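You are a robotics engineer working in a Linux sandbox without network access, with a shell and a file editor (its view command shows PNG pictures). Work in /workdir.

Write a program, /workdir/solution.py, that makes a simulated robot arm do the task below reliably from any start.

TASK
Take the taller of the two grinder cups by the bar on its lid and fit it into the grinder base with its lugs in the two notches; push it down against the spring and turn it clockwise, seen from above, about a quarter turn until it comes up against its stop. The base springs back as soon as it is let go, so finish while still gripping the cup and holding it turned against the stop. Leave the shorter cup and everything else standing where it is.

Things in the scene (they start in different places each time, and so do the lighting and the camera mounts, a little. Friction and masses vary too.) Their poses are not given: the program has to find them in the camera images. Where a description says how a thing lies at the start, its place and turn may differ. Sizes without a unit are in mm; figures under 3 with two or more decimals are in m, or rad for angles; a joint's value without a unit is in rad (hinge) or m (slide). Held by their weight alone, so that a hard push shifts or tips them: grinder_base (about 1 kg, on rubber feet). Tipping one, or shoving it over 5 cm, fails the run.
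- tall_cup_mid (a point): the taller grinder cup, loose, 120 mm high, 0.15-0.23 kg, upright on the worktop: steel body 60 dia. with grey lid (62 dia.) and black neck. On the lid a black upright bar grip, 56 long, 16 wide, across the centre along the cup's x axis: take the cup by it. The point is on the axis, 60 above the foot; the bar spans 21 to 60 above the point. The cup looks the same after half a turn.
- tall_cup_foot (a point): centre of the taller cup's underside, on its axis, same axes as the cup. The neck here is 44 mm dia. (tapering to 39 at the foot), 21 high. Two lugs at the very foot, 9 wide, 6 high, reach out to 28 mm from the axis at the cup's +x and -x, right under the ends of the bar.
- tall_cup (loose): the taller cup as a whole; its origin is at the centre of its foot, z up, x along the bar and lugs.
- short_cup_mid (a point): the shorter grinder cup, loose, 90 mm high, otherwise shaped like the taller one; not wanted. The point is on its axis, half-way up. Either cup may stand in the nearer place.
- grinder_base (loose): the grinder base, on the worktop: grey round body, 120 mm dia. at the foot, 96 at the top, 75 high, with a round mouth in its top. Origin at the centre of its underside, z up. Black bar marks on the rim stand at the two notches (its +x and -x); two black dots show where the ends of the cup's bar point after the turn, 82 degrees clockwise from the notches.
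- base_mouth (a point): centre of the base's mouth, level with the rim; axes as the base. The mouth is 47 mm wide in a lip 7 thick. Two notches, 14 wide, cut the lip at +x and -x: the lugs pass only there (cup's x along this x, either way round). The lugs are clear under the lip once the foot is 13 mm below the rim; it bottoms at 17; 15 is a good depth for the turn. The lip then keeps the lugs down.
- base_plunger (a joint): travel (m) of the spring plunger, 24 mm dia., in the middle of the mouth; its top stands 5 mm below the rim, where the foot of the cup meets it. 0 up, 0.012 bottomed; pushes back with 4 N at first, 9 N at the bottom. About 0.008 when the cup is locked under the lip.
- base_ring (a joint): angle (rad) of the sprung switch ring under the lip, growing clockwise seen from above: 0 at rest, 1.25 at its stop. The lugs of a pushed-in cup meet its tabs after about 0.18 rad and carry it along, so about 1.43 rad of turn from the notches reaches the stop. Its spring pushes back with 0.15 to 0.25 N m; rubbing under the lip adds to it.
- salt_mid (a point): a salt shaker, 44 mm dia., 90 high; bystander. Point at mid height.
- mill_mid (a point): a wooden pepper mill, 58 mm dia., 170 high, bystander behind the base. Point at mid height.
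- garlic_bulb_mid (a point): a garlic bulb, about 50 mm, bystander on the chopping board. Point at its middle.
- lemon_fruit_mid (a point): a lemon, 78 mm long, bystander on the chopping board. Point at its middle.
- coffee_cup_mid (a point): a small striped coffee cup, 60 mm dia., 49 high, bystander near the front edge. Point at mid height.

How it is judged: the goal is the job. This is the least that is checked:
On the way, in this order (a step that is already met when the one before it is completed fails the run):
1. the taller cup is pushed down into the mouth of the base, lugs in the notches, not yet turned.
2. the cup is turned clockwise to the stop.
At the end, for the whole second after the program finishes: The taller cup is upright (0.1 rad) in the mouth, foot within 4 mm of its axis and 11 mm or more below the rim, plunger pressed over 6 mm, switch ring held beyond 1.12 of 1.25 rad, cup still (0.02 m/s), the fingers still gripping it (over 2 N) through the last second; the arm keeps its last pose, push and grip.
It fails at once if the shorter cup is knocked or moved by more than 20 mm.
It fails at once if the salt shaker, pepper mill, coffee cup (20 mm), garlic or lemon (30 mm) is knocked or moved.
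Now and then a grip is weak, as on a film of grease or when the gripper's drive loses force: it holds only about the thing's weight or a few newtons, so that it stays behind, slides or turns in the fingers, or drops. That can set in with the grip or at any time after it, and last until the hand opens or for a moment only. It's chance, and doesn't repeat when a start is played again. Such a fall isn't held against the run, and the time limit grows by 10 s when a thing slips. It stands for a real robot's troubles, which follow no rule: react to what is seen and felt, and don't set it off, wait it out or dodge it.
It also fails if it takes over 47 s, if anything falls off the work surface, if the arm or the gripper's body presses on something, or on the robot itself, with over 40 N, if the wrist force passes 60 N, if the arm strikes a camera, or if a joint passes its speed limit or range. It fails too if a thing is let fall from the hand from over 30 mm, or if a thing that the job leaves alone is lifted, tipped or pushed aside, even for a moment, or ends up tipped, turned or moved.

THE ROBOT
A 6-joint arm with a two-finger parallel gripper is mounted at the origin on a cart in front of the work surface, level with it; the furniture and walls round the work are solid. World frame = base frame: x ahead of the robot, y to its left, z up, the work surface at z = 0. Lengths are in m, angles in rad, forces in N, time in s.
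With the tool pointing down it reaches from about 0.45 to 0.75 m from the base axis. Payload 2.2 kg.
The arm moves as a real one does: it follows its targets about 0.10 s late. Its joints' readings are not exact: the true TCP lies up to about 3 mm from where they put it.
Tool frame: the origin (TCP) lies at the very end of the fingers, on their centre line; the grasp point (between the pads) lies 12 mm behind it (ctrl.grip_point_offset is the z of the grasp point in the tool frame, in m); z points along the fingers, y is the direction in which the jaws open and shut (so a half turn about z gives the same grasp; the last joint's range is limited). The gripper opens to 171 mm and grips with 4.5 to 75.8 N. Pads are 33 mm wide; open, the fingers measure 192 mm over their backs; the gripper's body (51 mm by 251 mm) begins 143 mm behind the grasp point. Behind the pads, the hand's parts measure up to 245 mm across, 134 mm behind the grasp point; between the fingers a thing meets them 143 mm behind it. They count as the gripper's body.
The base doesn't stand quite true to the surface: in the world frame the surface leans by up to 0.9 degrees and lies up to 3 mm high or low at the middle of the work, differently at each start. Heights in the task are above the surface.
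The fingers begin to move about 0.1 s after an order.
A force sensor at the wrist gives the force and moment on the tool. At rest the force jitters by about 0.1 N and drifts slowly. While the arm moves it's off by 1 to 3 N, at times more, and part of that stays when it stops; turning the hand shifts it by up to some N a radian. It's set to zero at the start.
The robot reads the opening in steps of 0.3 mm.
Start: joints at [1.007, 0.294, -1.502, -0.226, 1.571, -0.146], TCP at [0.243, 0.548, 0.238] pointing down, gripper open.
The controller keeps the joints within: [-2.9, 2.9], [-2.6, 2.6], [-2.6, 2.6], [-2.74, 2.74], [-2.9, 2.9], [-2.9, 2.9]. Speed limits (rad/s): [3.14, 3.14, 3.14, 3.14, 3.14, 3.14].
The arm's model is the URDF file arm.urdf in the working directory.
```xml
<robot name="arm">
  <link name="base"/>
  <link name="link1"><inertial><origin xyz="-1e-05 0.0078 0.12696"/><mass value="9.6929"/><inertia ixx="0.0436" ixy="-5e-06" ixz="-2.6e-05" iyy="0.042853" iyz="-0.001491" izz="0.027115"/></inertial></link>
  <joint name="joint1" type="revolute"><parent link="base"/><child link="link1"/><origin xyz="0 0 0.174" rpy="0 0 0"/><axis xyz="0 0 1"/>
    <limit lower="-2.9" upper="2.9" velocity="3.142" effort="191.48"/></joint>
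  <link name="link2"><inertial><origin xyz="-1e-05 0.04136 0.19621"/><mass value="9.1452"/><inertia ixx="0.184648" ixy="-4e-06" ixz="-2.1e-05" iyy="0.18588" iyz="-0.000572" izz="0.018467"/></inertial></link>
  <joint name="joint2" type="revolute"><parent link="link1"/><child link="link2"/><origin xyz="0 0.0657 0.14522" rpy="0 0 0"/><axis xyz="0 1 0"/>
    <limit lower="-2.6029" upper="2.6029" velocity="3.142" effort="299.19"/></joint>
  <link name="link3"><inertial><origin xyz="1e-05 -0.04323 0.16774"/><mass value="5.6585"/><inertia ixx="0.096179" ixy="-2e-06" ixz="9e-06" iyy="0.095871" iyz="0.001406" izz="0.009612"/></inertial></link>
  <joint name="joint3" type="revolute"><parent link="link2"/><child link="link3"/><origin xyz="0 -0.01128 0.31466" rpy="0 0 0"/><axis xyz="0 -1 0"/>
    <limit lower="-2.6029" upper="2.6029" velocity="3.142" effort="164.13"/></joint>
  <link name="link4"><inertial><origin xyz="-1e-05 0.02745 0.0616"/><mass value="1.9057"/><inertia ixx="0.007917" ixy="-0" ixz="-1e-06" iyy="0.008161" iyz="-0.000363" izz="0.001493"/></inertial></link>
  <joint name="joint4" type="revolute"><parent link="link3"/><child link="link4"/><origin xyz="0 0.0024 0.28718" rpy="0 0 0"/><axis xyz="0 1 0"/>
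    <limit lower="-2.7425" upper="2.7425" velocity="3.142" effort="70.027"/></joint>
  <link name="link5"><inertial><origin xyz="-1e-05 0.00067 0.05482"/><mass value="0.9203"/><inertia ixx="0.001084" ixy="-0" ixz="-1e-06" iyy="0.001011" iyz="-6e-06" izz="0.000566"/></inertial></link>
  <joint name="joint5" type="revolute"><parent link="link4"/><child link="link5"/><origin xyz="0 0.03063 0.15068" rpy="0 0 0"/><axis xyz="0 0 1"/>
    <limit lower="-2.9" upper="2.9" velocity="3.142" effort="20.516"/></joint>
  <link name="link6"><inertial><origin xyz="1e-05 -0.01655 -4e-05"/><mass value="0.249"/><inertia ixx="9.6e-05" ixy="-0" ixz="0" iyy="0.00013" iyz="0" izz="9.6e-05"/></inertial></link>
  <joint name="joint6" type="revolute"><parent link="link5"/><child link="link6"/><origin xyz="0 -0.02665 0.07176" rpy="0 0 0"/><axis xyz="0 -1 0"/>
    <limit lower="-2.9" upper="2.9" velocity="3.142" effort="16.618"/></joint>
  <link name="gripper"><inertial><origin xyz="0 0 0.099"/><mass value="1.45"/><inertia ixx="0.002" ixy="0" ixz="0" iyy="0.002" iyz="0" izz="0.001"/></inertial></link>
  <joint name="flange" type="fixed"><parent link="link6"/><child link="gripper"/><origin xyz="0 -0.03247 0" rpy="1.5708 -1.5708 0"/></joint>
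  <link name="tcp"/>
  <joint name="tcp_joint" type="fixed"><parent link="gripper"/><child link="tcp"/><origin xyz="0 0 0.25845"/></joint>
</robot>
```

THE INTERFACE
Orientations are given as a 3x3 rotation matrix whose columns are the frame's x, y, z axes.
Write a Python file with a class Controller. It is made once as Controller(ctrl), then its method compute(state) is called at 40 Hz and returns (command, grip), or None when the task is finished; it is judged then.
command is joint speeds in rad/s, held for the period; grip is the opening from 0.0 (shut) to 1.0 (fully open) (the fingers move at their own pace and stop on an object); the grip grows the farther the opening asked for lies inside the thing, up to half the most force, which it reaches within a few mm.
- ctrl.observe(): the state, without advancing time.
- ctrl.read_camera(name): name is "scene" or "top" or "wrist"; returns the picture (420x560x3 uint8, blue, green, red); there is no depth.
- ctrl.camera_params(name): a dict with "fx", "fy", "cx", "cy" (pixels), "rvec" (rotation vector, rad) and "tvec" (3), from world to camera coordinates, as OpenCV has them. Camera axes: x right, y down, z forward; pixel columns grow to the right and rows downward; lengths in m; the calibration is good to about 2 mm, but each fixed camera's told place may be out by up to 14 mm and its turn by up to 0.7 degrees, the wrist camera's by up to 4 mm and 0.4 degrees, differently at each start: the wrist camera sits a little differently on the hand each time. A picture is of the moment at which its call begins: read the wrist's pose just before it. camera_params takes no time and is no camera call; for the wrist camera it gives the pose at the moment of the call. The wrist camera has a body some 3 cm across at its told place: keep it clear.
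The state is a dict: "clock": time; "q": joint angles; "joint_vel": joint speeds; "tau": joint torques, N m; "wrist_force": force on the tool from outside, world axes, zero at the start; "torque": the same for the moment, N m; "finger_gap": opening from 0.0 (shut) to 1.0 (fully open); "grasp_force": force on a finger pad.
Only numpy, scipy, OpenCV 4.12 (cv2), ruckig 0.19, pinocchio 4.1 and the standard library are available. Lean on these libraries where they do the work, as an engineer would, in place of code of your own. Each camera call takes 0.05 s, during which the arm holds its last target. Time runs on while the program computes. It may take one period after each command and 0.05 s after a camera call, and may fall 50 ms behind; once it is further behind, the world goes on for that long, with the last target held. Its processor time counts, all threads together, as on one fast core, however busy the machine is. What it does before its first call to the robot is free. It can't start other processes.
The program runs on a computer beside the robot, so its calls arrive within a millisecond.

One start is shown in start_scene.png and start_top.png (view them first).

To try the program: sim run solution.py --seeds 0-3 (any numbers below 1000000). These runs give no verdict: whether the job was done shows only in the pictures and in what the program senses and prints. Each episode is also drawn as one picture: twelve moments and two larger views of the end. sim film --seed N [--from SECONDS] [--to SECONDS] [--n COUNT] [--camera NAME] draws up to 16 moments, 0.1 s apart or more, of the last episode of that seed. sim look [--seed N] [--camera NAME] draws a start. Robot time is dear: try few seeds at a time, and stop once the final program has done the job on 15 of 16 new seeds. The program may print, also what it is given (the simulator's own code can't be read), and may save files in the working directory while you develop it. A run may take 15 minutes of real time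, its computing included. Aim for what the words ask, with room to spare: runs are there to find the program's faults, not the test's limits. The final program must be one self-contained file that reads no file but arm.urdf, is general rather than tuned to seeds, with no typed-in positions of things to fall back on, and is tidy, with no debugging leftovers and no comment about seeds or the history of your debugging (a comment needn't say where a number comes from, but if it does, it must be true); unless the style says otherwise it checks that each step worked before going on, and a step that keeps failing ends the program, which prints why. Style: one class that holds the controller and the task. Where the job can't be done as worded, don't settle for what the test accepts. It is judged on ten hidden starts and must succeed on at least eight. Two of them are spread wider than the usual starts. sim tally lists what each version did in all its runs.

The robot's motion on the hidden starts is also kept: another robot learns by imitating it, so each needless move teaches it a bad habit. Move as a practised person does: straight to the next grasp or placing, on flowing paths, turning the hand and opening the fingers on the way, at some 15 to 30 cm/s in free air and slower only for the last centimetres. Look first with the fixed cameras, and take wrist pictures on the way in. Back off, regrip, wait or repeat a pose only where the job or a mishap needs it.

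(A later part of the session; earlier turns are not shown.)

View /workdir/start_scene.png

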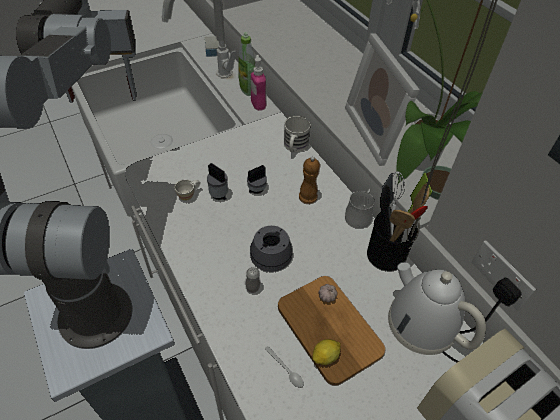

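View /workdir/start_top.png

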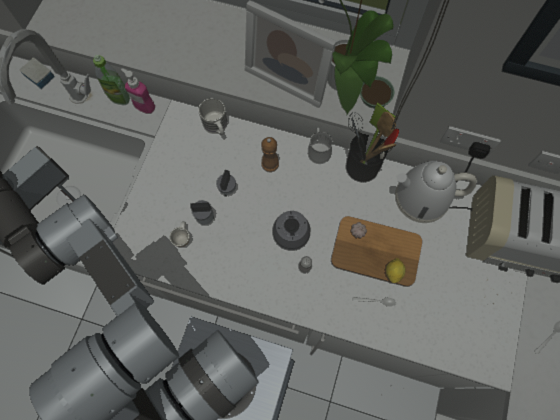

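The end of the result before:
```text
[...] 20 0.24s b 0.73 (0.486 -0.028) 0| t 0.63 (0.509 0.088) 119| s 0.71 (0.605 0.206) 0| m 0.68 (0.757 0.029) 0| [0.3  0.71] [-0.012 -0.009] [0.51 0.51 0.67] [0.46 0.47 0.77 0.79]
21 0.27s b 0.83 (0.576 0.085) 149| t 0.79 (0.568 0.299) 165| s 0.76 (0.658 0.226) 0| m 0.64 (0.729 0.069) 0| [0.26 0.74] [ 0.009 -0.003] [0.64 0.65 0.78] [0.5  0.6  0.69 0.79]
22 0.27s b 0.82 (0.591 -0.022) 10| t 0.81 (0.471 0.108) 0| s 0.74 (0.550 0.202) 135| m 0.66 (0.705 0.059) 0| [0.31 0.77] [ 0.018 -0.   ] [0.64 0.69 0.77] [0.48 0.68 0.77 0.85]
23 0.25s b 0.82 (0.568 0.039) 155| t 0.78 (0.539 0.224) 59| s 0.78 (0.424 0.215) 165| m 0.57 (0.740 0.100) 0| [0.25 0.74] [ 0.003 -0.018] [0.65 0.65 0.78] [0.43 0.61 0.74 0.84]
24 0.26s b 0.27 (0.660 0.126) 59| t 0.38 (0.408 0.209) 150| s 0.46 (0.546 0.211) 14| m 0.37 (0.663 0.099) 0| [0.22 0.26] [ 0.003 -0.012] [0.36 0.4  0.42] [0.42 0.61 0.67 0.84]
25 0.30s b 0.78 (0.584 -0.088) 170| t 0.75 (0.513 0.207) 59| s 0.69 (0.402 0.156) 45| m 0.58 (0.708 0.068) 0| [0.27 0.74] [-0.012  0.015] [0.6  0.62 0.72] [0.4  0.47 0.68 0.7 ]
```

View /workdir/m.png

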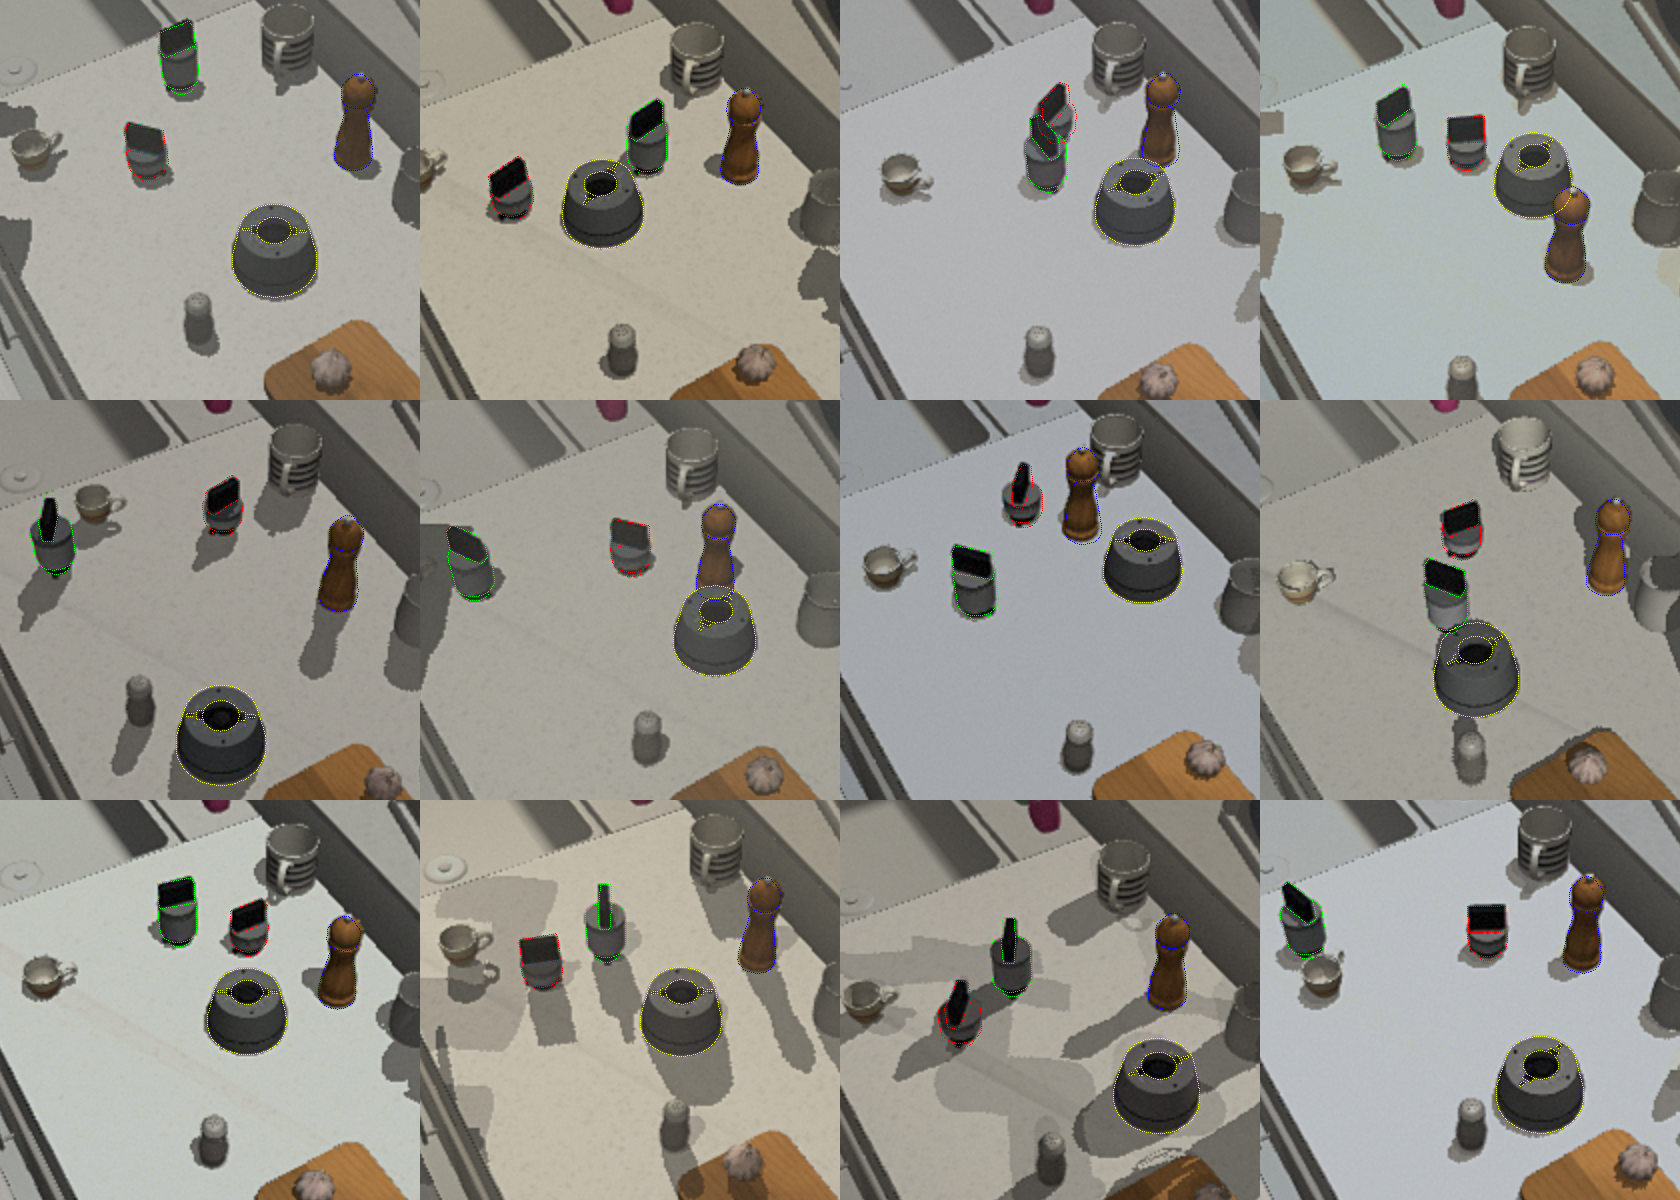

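```bash
cd /workdir; (cat dev/vis.py; cat <<'E'
import pinocchio as pin,pickle,time
class Controller(V):
    def __init__(s,c):
        V.__init__(s);s.c=c;s.m=pin.buildModelFromUrdf('arm.urdf');s.d=s.m.createData();s.f=s.m.getFrameId('tcp');s.g=s.task();s.log=[];s.pics=[];s.grip=1.
    def fk(s,q):
        pin.framesForwardKinematics(s.m,s.d,q);return s.d.oMf[s.f].copy()
    def ik(s,p):
        G=pin.SE3(s._pose(p[:3],p[3])@np.diag([1.,-1,-1,1]));q=s.q.copy()
        for _ in range(3):
            e=pin.log6(s.fk(q).actInv(G)).vector;q+=np.linalg.solve(pin.computeFrameJacobian(s.m,s.d,q,s.f),e)
        return q
    def pic(s,n='wrist'):
        st=s.c.observe();p=s.c.camera_params(n);s.pics.append((st,p,s.c.read_camera(n)))
    def go(s,p,T,pics=()):
        a=s.p;N=int(T*40)
        for i in range(1,N+1):
            u=i/N;s.p=a+(p-a)*u**3*(10-15*u+6*u*u);q=s.ik(s.p);v=(q-s.q)*40;s.q=q
            if i in pics:s.pic()
            yield v,s.grip
    def task(s):
        c=s.c;s.q=s.st['q'].copy();T=s.fk(s.q);s.p=np.r_[T.translation,np.arctan2(T.rotation[1,0],T.rotation[0,0])]
        s.pic()
        r=s.survey(*[s._view(c.camera_params(n),c.read_camera(n)) for n in('top','scene')]);s.r=r
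        near=lambda y,r:r+(y-r+np.pi/2)%np.pi-np.pi/2
        s.grip=.3
        y=near(r['tall'][2],.5)
        yield from s.go(np.r_[r['tall'][1],.2,y],2.2,(56,))
        yield from s.go(np.r_[r['tall'][1],.145,y],.6,(1,))
        yield from s.go(s.p,.4,(16,));s.pic('scene')
        yield from s.go(np.r_[r['tall'][1],.2,y],.5)
        s.grip=.094;y=near(r['base'][2],0)
        yield from s.go(np.r_[r['base'][1],.19,y],1.8,(40,))
        yield from s.go(s.p,.4,(16,))
        pickle.dump((s.log,s.pics,r),open('/workdir/data/hover_%d.pkl'%int(r['base'][1][0]*1000),'wb'))
    def compute(s,st):
        s.st=st;o=next(s.g,None)
        if o is not None:s.log.append((st,s.q.copy(),o[0]))
        return o
E
) > dev/hover.py; sim run dev/hover.py --seeds 0-1; ls data/hover*
python3 -c "
import cv2,numpy as np,pickle,glob
a=[]
for f in sorted(glob.glob('data/hover*')):
    log,p,r=pickle.load(open(f,'rb'));a.append([x[2] for x in p])
for st,q,v in log[:3]+log[44:70]+log[-20:]: print('%.3f tgt %.4f q %.4f v %.3f qd %.3f gap %.3f'%(st['clock'],q[0],st['q'][0],v[0],st['joint_vel'][0],st['finger_gap']),st['wrist_force'].round(1),st['torque'].round(2))
print(q-st['q'])
print([round(l[0]['finger_gap'],2) for l in log[:50]])
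b=a[0][1:]+[a[1][i] for i in(1,3,6)]
cv2.imwrite('m.png',np.vstack([np.hstack(b[i:i+3]) for i in (0,3,6)]))"
```

View /workdir/m.png

```text
seed 0: ran (7.82 s, 0.17 s of it while the program computed)
  peaks (forces smoothed over 0.04 s; joint_speed as a share of its limit): {'wrist_N': 6.87, 'joint_speed': 0.31}
seed 1: ran (7.89 s, 0.24 s of it while the program computed)
  peaks (forces smoothed over 0.04 s; joint_speed as a share of its limit): {'wrist_N': 6.44, 'joint_speed': 0.24}
seed 0 drawn, picture: /workdir/pics/film_28_0.png
seed 1 drawn, picture: /workdir/pics/film_28_1.png
2 run
data/hover_501.pkl
data/hover_542.pkl
0.000 tgt 1.0067 q 1.0066 v 0.002 qd -0.001 gap 1.001 [0. 0. 0.] [-0. -0.  0.]
0.342 tgt 1.0066 q 1.0067 v -0.003 qd -0.000 gap 1.001 [-0.2 -0.2  0.1] [-0.01  0.01  0.  ]
0.367 tgt 1.0064 q 1.0067 v -0.007 qd -0.001 gap 1.001 [-0.3 -0.1 -0.4] [-0.03  0.03 -0.01]
1.417 tgt 0.6634 q 0.7225 v -0.513 qd -0.526 gap 0.310 [-0.1 -0.1 -1.1] [-0.02  0.01 -0.01]
1.442 tgt 0.6507 q 0.7093 v -0.507 qd -0.526 gap 0.305 [ 0.7 -1.3 -0.3] [-0.03  0.   -0.  ]
1.467 tgt 0.6382 q 0.6962 v -0.499 qd -0.523 gap 0.304 [ 0.6 -0.3 -0.6] [-0.03  0.01 -0.01]
1.492 tgt 0.6260 q 0.6832 v -0.491 qd -0.519 gap 0.302 [1.1 0.4 0.1] [-0.02 -0.01 -0.  ]
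1.517 tgt 0.6139 q 0.6702 v -0.481 qd -0.514 gap 0.301 [ 1.3  0.7 -0.2] [-0.01 -0.01 -0.  ]
1.542 tgt 0.6022 q 0.6574 v -0.471 qd -0.513 gap 0.301 [ 0.5  0.6 -0. ] [-0.03 -0.02 -0.01]
1.567 tgt 0.5907 q 0.6447 v -0.460 qd -0.499 gap 0.301 [ 0.2 -0.3  0.1] [-0.03 -0.03 -0.01]
1.592 tgt 0.5795 q 0.6323 v -0.448 qd -0.494 gap 0.301 [0.5 0.5 0.5] [-0.03 -0.03 -0.01]
1.617 tgt 0.5686 q 0.6201 v -0.435 qd -0.483 gap 0.301 [0.8 0.3 0.7] [-0.04 -0.03 -0.02]
1.642 tgt 0.5580 q 0.6081 v -0.422 qd -0.474 gap 0.301 [ 1.6 -0.4  1.5] [-0.04 -0.05 -0.01]
1.667 tgt 0.5478 q 0.5964 v -0.408 qd -0.463 gap 0.301 [ 1.6 -1.2  0. ] [-0.03 -0.03 -0.01]
1.692 tgt 0.5380 q 0.5849 v -0.394 qd -0.453 gap 0.301 [ 1.1 -1.1 -0.6] [-0.05 -0.04 -0.01]
1.767 tgt 0.5285 q 0.5532 v -0.379 qd -0.358 gap 0.301 [ 5.5 -0.3 -0. ] [-0.12 -0.52 -0.03]
1.792 tgt 0.5194 q 0.5456 v -0.364 qd -0.249 gap 0.301 [ 5.3 -4.  -0.6] [-0.42 -0.56 -0.03]
1.817 tgt 0.5106 q 0.5408 v -0.349 qd -0.153 gap 0.301 [ 2.  -4.3 -2.2] [-0.45 -0.14 -0.01]
1.842 tgt 0.5023 q 0.5372 v -0.333 qd -0.146 gap 0.301 [-1.4 -0.1 -1.6] [ 0.02  0.25 -0.01]
1.867 tgt 0.4944 q 0.5327 v -0.318 qd -0.227 gap 0.301 [-2.5  2.6 -0.7] [0.3  0.38 0.  ]
1.892 tgt 0.4868 q 0.5259 v -0.302 qd -0.318 gap 0.301 [-1.7  2.8  0.2] [0.34 0.37 0.  ]
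1.917 tgt 0.4797 q 0.5170 v -0.286 qd -0.383 gap 0.301 [0.6 0.9 1.1] [ 0.12  0.1  -0.01]
1.942 tgt 0.4729 q 0.5073 v -0.270 qd -0.393 gap 0.301 [ 2.8 -0.9  0.6] [-0.04 -0.09 -0.01]
1.967 tgt 0.4666 q 0.4979 v -0.254 qd -0.359 gap 0.301 [ 3.4 -2.8  0.4] [-0.18 -0.18 -0.02]
1.992 tgt 0.4606 q 0.4894 v -0.238 qd -0.319 gap 0.301 [ 2.8 -1.9  0.5] [-0.2  -0.19 -0.01]
2.017 tgt 0.4551 q 0.4819 v -0.222 qd -0.281 gap 0.301 [ 2.2 -1.8  0.1] [-0.12 -0.13 -0.02]
2.042 tgt 0.4499 q 0.4751 v -0.207 qd -0.264 gap 0.301 [ 2.5 -0.8 -0.5] [-0.06 -0.08 -0.02]
2.067 tgt 0.4451 q 0.4687 v -0.191 qd -0.252 gap 0.301 [ 1.6 -1.5 -0.8] [-0.06 -0.05 -0.01]
2.092 tgt 0.4407 q 0.4625 v -0.176 qd -0.247 gap 0.301 [ 1.6 -0.8 -0.7] [-0.05 -0.08 -0.02]
5.967 tgt -0.2348 q -0.2277 v -0.027 qd -0.107 gap 0.094 [ 1.5 -3.2  0.7] [-0.18 -0.   -0.03]
5.992 tgt -0.2352 q -0.2301 v -0.014 qd -0.080 gap 0.094 [ 1.5 -2.5  0.1] [-0.17 -0.   -0.03]
6.017 tgt -0.2353 q -0.2319 v -0.005 qd -0.059 gap 0.094 [ 1.  -2.6 -0.2] [-0.16 -0.   -0.02]
6.042 tgt -0.2353 q -0.2331 v -0.001 qd -0.040 gap 0.094 [ 1.1 -2.8 -0.2] [-0.16  0.   -0.03]
6.067 tgt -0.2353 q -0.2339 v -0.000 qd -0.024 gap 0.094 [ 1.  -2.4 -0.3] [-0.13 -0.   -0.02]
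6.092 tgt -0.2353 q -0.2343 v 0.000 qd -0.012 gap 0.094 [ 1.2 -2.2 -0.5] [-0.12 -0.01 -0.02]
6.117 tgt -0.2353 q -0.2344 v 0.000 qd 0.004 gap 0.094 [ 1.1 -2.1 -0.4] [-0.1  -0.01 -0.02]
6.142 tgt -0.2353 q -0.2344 v -0.000 qd 0.003 gap 0.094 [ 1.1 -2.  -0.2] [-0.09 -0.01 -0.03]
6.167 tgt -0.2353 q -0.2343 v 0.000 qd 0.005 gap 0.094 [ 1.2 -1.9 -0.1] [-0.07 -0.02 -0.03]
6.192 tgt -0.2353 q -0.2343 v 0.000 qd -0.002 gap 0.094 [ 1.2 -1.8 -0.3] [-0.07 -0.02 -0.02]
6.217 tgt -0.2353 q -0.2343 v 0.000 qd -0.002 gap 0.094 [ 1.2 -2.1 -0.2] [-0.07 -0.02 -0.03]
6.242 tgt -0.2353 q -0.2344 v -0.000 qd -0.004 gap 0.094 [ 1.1 -2.  -0.3] [-0.09 -0.02 -0.02]
6.267 tgt -0.2353 q -0.2344 v 0.000 qd -0.001 gap 0.094 [ 1.1 -2.2 -0.3] [-0.09 -0.02 -0.02]
6.292 tgt -0.2353 q -0.2344 v -0.000 qd 0.005 gap 0.094 [ 1.2 -2.1 -0.2] [-0.08 -0.03 -0.02]
6.317 tgt -0.2353 q -0.2343 v 0.000 qd 0.002 gap 0.094 [ 1.1 -2.  -0.1] [-0.07 -0.02 -0.02]
6.342 tgt -0.2353 q -0.2343 v 0.000 qd -0.001 gap 0.094 [ 1.3 -1.9 -0.3] [-0.07 -0.02 -0.02]
6.367 tgt -0.2353 q -0.2344 v -0.000 qd -0.002 gap 0.094 [ 1.2 -2.1 -0.3] [-0.08 -0.02 -0.02]
6.392 tgt -0.2353 q -0.2344 v 0.000 qd -0.001 gap 0.094 [ 1.3 -2.1 -0.2] [-0.08 -0.02 -0.03]
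6.417 tgt -0.2353 q -0.2344 v 0.000 qd -0.001 gap 0.094 [ 1.2 -2.  -0.3] [-0.08 -0.03 -0.03]
6.442 tgt -0.2353 q -0.2344 v -0.000 qd -0.000 gap 0.094 [ 1.3 -1.9 -0.2] [-0.08 -0.03 -0.02]
[-8.78849032e-04  5.61751253e-04 -1.24881117e-04  5.33788430e-03
 -1.62330350e-04 -9.40578361e-05]
[1.0, 1.0, 1.0, 1.0, 1.0, 0.99, 0.98, 0.97, 0.95, 0.94, 0.92, 0.9, 0.88, 0.86, 0.85, 0.83, 0.81, 0.79, 0.77, 0.75, 0.74, 0.72, 0.7, 0.68, 0.66, 0.64, 0.62, 0.61, 0.59, 0.57, 0.55, 0.53, 0.51, 0.5, 0.48, 0.46, 0.44, 0.42, 0.4, 0.38, 0.37, 0.35, 0.33, 0.32, 0.31, 0.31, 0.3, 0.3, 0.3, 0.3]
```

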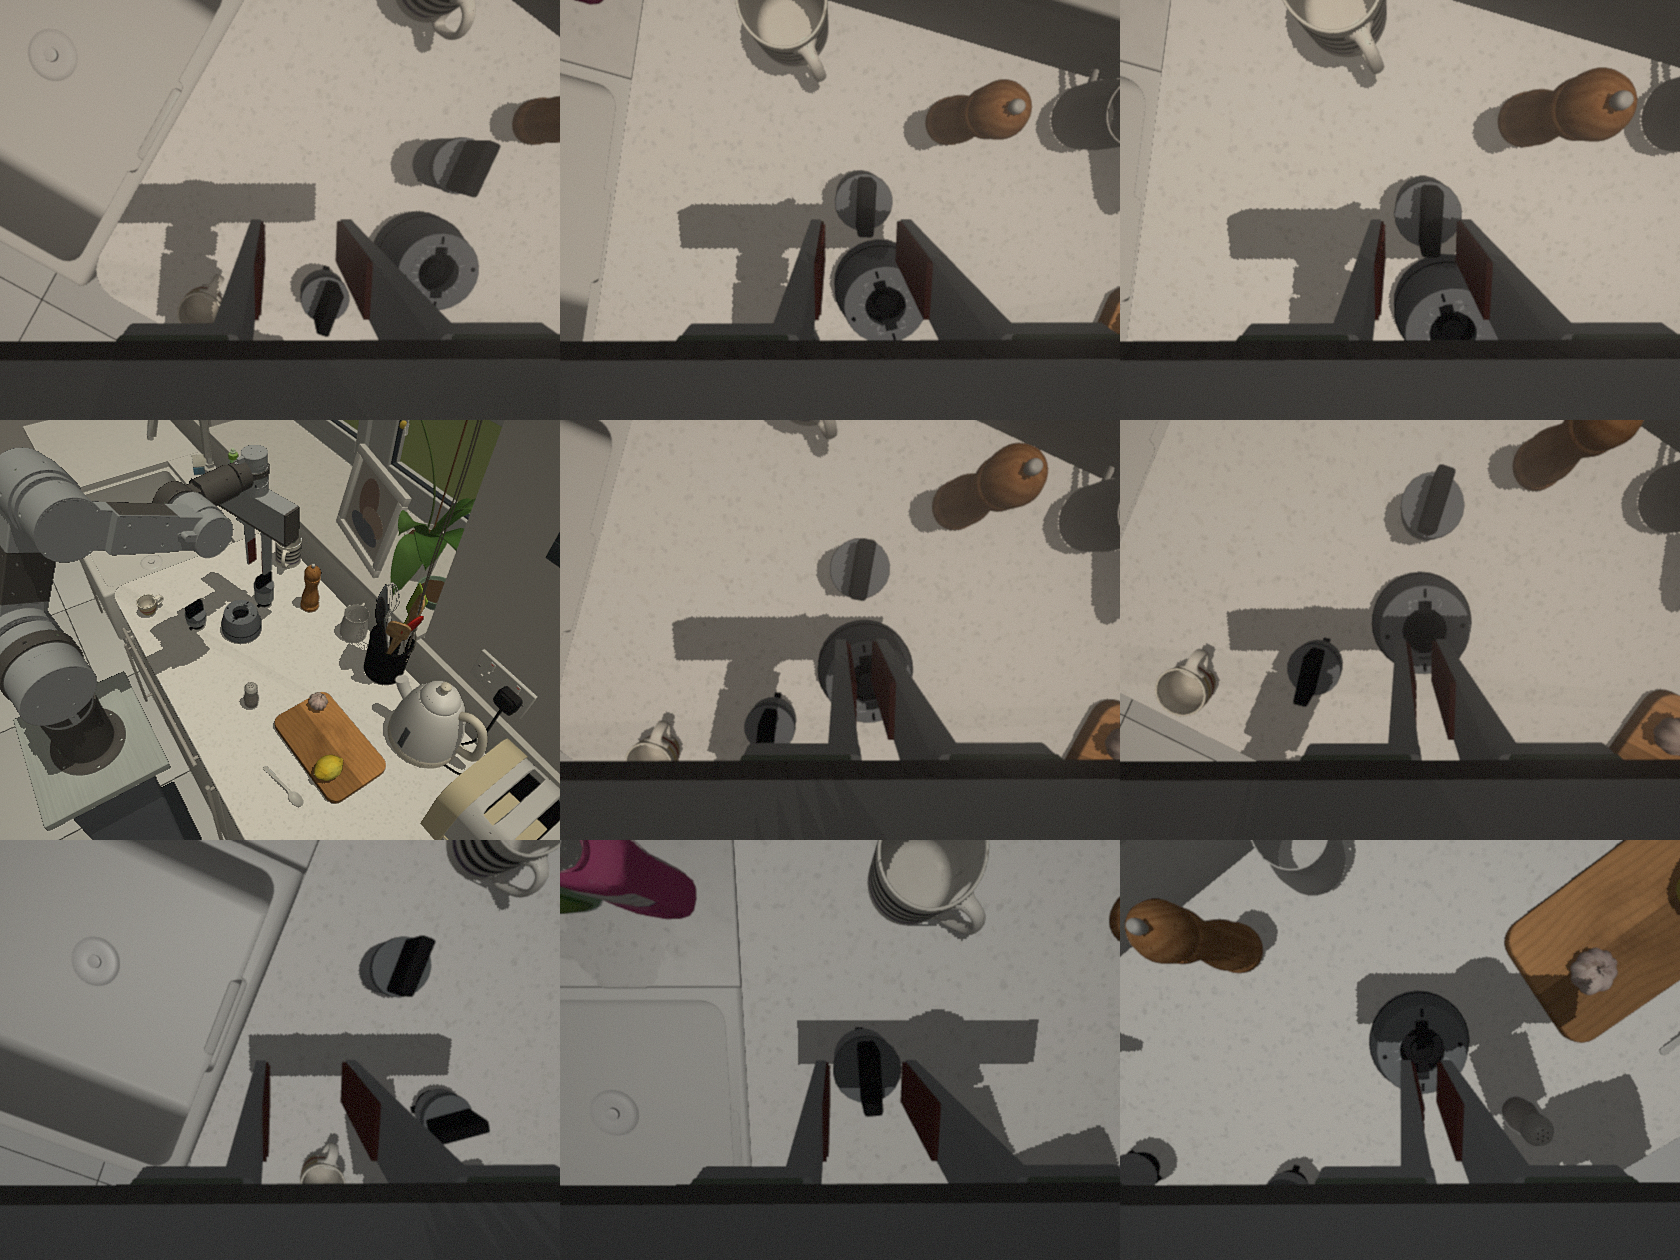

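```bash
cd /workdir; cat > dev/t2.py <<'E'
import cv2,numpy as np,pickle,glob
np.set_printoptions(precision=1,suppress=True,linewidth=150)
a=[]
for f in sorted(glob.glob('data/hover*')):
    log,p,r=pickle.load(open(f,'rb'));a.append([x[2] for x in p])
    t=np.array([l[0]['clock'] for l in log]);Q=np.array([l[1] for l in log]);q=np.array([l[0]['q'] for l in log])
    for i in range(0,len(t),9):
        print('%.2f'%t[i],1000*(np.array([np.interp(t[i]-.115,t,Q[:,j]) for j in range(6)])-q[i]),log[i][0]['joint_vel']*10,log[i][0]['wrist_force'])
def z(im,x,y,w=130):
    c=im[y-w//2:y+w//2,x-w//2:x+w//2].astype(float);c=np.clip((c-c.min())/(np.percentile(c,97)-c.min()),0,1)**.6*255
    return cv2.resize(c.astype(np.uint8),(520,520),interpolation=cv2.INTER_CUBIC)
b=[z(a[0][1],428,262),z(a[0][2],322,290),z(a[0][6],302,205),z(a[1][6],300,205),z(a[0][1],455,168),z(a[0][3],305,225),z(a[1][3],305,235),z(a[0][0],160,270),z(a[1][0],470,270)]
cv2.imwrite('m.png',np.vstack([np.hstack(b[i:i+3]) for i in (0,3,6)]))
E
python3 dev/t2.py
```

View /workdir/m.png

```text
0.00 [  0.1  -4.6 -10.6 -11.6  -0.2   0.1] [-0.  0. -0. -0.  0.  0.] [0. 0. 0.]
0.62 [-0.6  0.7 -0.8  2.4 -0.4  0.2] [-0.4 -0.2 -0.4 -0.3  0.  -0. ] [-0.5  0.4 -0. ]
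0.84 [ 0.2  0.3  0.2  4.7 -0.3  0.1] [-2.2 -1.2 -2.  -0.8  0.   0.1] [-0.9  0.7  0.4]
1.07 [ 1.   1.   0.3  5.1 -0.1  0.2] [-4.6 -2.  -3.1 -1.2 -0.   0. ] [-1.7  0.6  0.1]
1.29 [ 0.8  1.7 -0.   4.8  0.1 -0.7] [-6.7 -1.3 -2.5 -1.3 -0.  -0.1] [-0.8  0.3  1.2]
1.52 [ 0.8  3.3  0.2  4.4  0.5 -0.9] [-7.6  0.6 -0.2 -1.  -0.  -0.1] [-0.4 -0.9  0.1]
1.74 [ 1.   4.1  2.4  4.4  0.8 -0.3] [-6.9  2.9  2.6 -0.4 -0.1  0.4] [-1.3 -0.  -0.9]
2.02 [ 1.3  4.4  2.5  7.1  1.4 -0.2] [-5.3  3.8  4.2  0.3 -0.6  0.8] [ 0.4 -2.   0.3]
2.24 [2.3 1.8 3.2 6.7 1.7 0.3] [-2.8  2.9  3.6  0.7 -0.   0.8] [ 1.   0.1 -0.6]
2.47 [1.7 0.9 2.2 6.3 1.2 0.3] [-0.9  1.2  1.6  0.4  0.1  0.4] [-0.4 -1.  -0.2]
2.74 [-0.7  1.1  0.8  5.6  0.1  0.1] [ 0.   0.   0.1 -0.   0.  -0. ] [-1.1  0.1 -0.1]
2.97 [-0.6  2.2 -2.3  8.8  0.1 -0. ] [ 0.   1.4 -2.6 -3.8 -0.  -0. ] [-1.2  0.   2.4]
3.19 [-0.5 -0.4 -0.2  2.1  0.1  0. ] [-0.   1.9 -2.3 -3.7 -0.  -0. ] [-0.6 -0.3 -1.9]
3.42 [-0.3 -0.7 -0.9  5.1  0.1  0. ] [-0.  -0.1  0.2 -0.4 -0.   0. ] [-0.1  0.2  1.3]
3.64 [ 0.   0.2 -0.7  5.8  0.1 -0. ] [ 0. -0. -0.  0. -0.  0.] [-0.4  0.1 -0.1]
3.97 [ 0.2 -0.4  0.8  2.8  0.1 -0. ] [-0.  -0.7  0.8  2.5  0.   0. ] [-1.1  0.1 -2.4]
4.19 [0.2 0.1 0.8 7.9 0.1 0. ] [-0.  -2.3  3.9  5.2 -0.  -0. ] [-1.2 -0.5  0.9]
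4.42 [ 0.2  2.   0.2  6.5  0.2 -0. ] [-0.   0.3 -0.4  0.5 -0.   0. ] [-1.1 -0.5 -0.6]
4.64 [ 0.2 -1.9  1.   4.6  0.1  0.3] [-0.1 -0.9 -1.5 -0.6 -0.  -0.8] [-0.3 -0.2 -0.2]
4.87 [0.2 0.4 0.9 5.7 0.1 0.7] [-0.4 -2.4 -3.5 -1.2 -0.  -2.1] [-0.3  0.2  0.1]
5.09 [0.2 1.  0.6 5.3 0.1 0.4] [-0.6 -3.3 -4.9 -1.6 -0.  -3.1] [-0.8  0.3  0.4]
5.37 [-1.3 -3.  -7.8  1.4  0.3 -8.4] [-0.3 -1.7 -2.3 -0.9  0.2 -1.6] [-2.4 -1.  -0.5]
5.59 [ 0.1  1.5 -0.2  4.8  0.2 -0.5] [-0.7 -3.2 -4.1 -1.  -0.  -2.9] [-1.   0.3 -0.5]
5.82 [ 0.   2.8 -0.4  5.1  0.2 -0.8] [-0.4 -1.8 -2.3 -0.5  0.  -1.8] [-1.3 -0.2 -0.3]
6.04 [ 0.1  0.6 -0.6  5.2  0.1 -0.6] [-0.1 -0.4 -0.7 -0.2  0.  -0.5] [-0.7 -0.4  0.2]
6.27 [ 0.1 -0.3 -0.6  5.4  0.1 -0.1] [ 0. -0.  0. -0.  0.  0.] [-0.8  0.  -0.1]
6.49 [ 0.1 -0.3 -0.3  5.5  0.1  0. ] [ 0.  0. -0. -0. -0.  0.] [-0.8  0.  -0.1]
0.00 [  0.1  -4.6 -10.5 -11.4  -0.1   0.1] [-0. -0. -0. -0. -0.  0.] [0. 0. 0.]
0.54 [-0.7  0.7 -1.   2.2 -0.3 -0.1] [-0.3 -0.1 -0.2 -0.2 -0.   0.3] [-1.   0.1 -0.4]
0.77 [-0.1  0.3 -0.4  4.5 -0.4 -0.8] [-1.8  0.  -0.4 -0.4  0.   1.2] [-1.8  0.4  0.8]
0.99 [ 0.8  1.4 -0.5  5.3 -0.1 -0.9] [-3.6  0.4 -0.1 -0.5 -0.   2.4] [-0.6  0.7 -0.3]
1.22 [ 0.7  1.2  1.7  4.7  0.  -0.7] [-4.9  1.5  1.1 -0.5  0.   3.6] [ 0.8  0.4 -1.1]
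1.44 [ 0.8  1.1  1.6  4.9  0.3 -0.5] [-5.3  3.1  3.1  0.  -0.   4.5] [ 0.7 -1.3 -0.3]
1.67 [ 1.2  0.4  1.9  6.5  0.6 -0. ] [-4.6  4.2  5.1  0.9  0.   4.8] [ 1.6 -1.2  0. ]
1.94 [ 0.1  1.   2.4  7.1  0.1 -0.2] [-3.9  4.3  6.   1.4 -0.4  4.1] [ 2.8 -0.9  0.6]
2.17 [ 2.4 -2.   3.1  7.1  1.3  0.9] [-2.   3.2  4.6  1.5 -0.   2.8] [ 1.6 -1.5 -0.6]
2.39 [ 2.5 -2.4  2.6  7.   1.3  0.8] [-0.6  1.2  2.   0.7  0.   1.1] [ 1.6 -1.9 -0.8]
2.67 [-0.3  0.4  0.7  6.   0.2  0.1] [-0.   0.   0.   0.1  0.   0. ] [ 1.3 -1.   0.1]
2.89 [-0.3  2.5 -2.2  8.9  0.1 -0.1] [-0.   0.8 -3.  -3.8  0.   0. ] [ 1.5 -1.5  2.7]
3.12 [-0.1 -0.5  0.3  2.2  0.2 -0.1] [ 0.   1.4 -2.5 -3.5 -0.  -0. ] [ 1.5 -1.1 -1.7]
3.34 [-0.2 -0.4 -0.6  5.2  0.2 -0.1] [ 0.  -0.2  0.2 -0.4 -0.  -0. ] [ 1.5 -1.4  0.7]
3.57 [-0.2  0.1 -0.7  5.9  0.2 -0.1] [ 0. -0. -0. -0.  0. -0.] [ 1.1 -1.2  0.3]
3.89 [-0.1 -0.7  0.8  2.8  0.1 -0.1] [-0.  -0.4  0.9  2.4  0.  -0. ] [ 1.4 -1.2 -2.1]
4.12 [-0.2  0.2  0.5  7.6  0.1 -0.1] [-0.  -1.7  4.4  5.  -0.   0. ] [ 1.8 -1.9  1.2]
4.34 [-0.2  1.9  0.1  6.6  0.1 -0. ] [-0.   0.3 -0.5  0.5  0.   0. ] [ 0.7 -1.5 -1.2]
4.57 [-0.5 -1.9  2.3  5.4 -0.3 -0.3] [-1.3 -2.5 -4.1 -1.8  0.   0.3] [ 1.8 -0.  -0.8]
4.79 [-0.6 -1.2  0.7  5.1 -0.3 -0. ] [-3.4 -5.3 -8.7 -3.4 -0.   0.5] [ 1.2 -0.2 -0.6]
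5.02 [-0.4  0.4 -0.5  4.3 -0.2  0.3] [-5.7 -6.3 -9.7 -3.4 -0.   0.2] [ 2.1 -1.6 -0.3]
5.29 [ -9.4  -4.3 -11.6  -0.6   4.5  -2.6] [-3.4 -2.3 -3.2 -1.3  0.1 -0.3] [  1.7 -10.9  -0.8]
5.52 [-1.1  2.9 -0.1  3.8  0.2 -0.8] [-6.4 -3.  -4.  -1.1 -0.  -1. ] [-0.  -2.7  0.9]
5.74 [ 0.3  4.3  0.3  4.4  0.7 -1.2] [-4.  -1.  -1.4 -0.4  0.  -0.7] [ 1.3 -3.8  0.7]
5.97 [ 0.1  2.7  0.   4.9  0.6 -0.8] [-1.1 -0.  -0.2 -0.1  0.  -0.2] [ 1.5 -3.2  0.7]
6.19 [-1.1  1.6 -0.1  5.3 -0.2 -0.3] [-0.  0.  0. -0. -0.  0.] [ 1.2 -1.8 -0.3]
6.42 [-0.9  0.6 -0.1  5.4 -0.1 -0.1] [-0.   0.1  0.  -0.  -0.   0. ] [ 1.2 -2.  -0.3]
```

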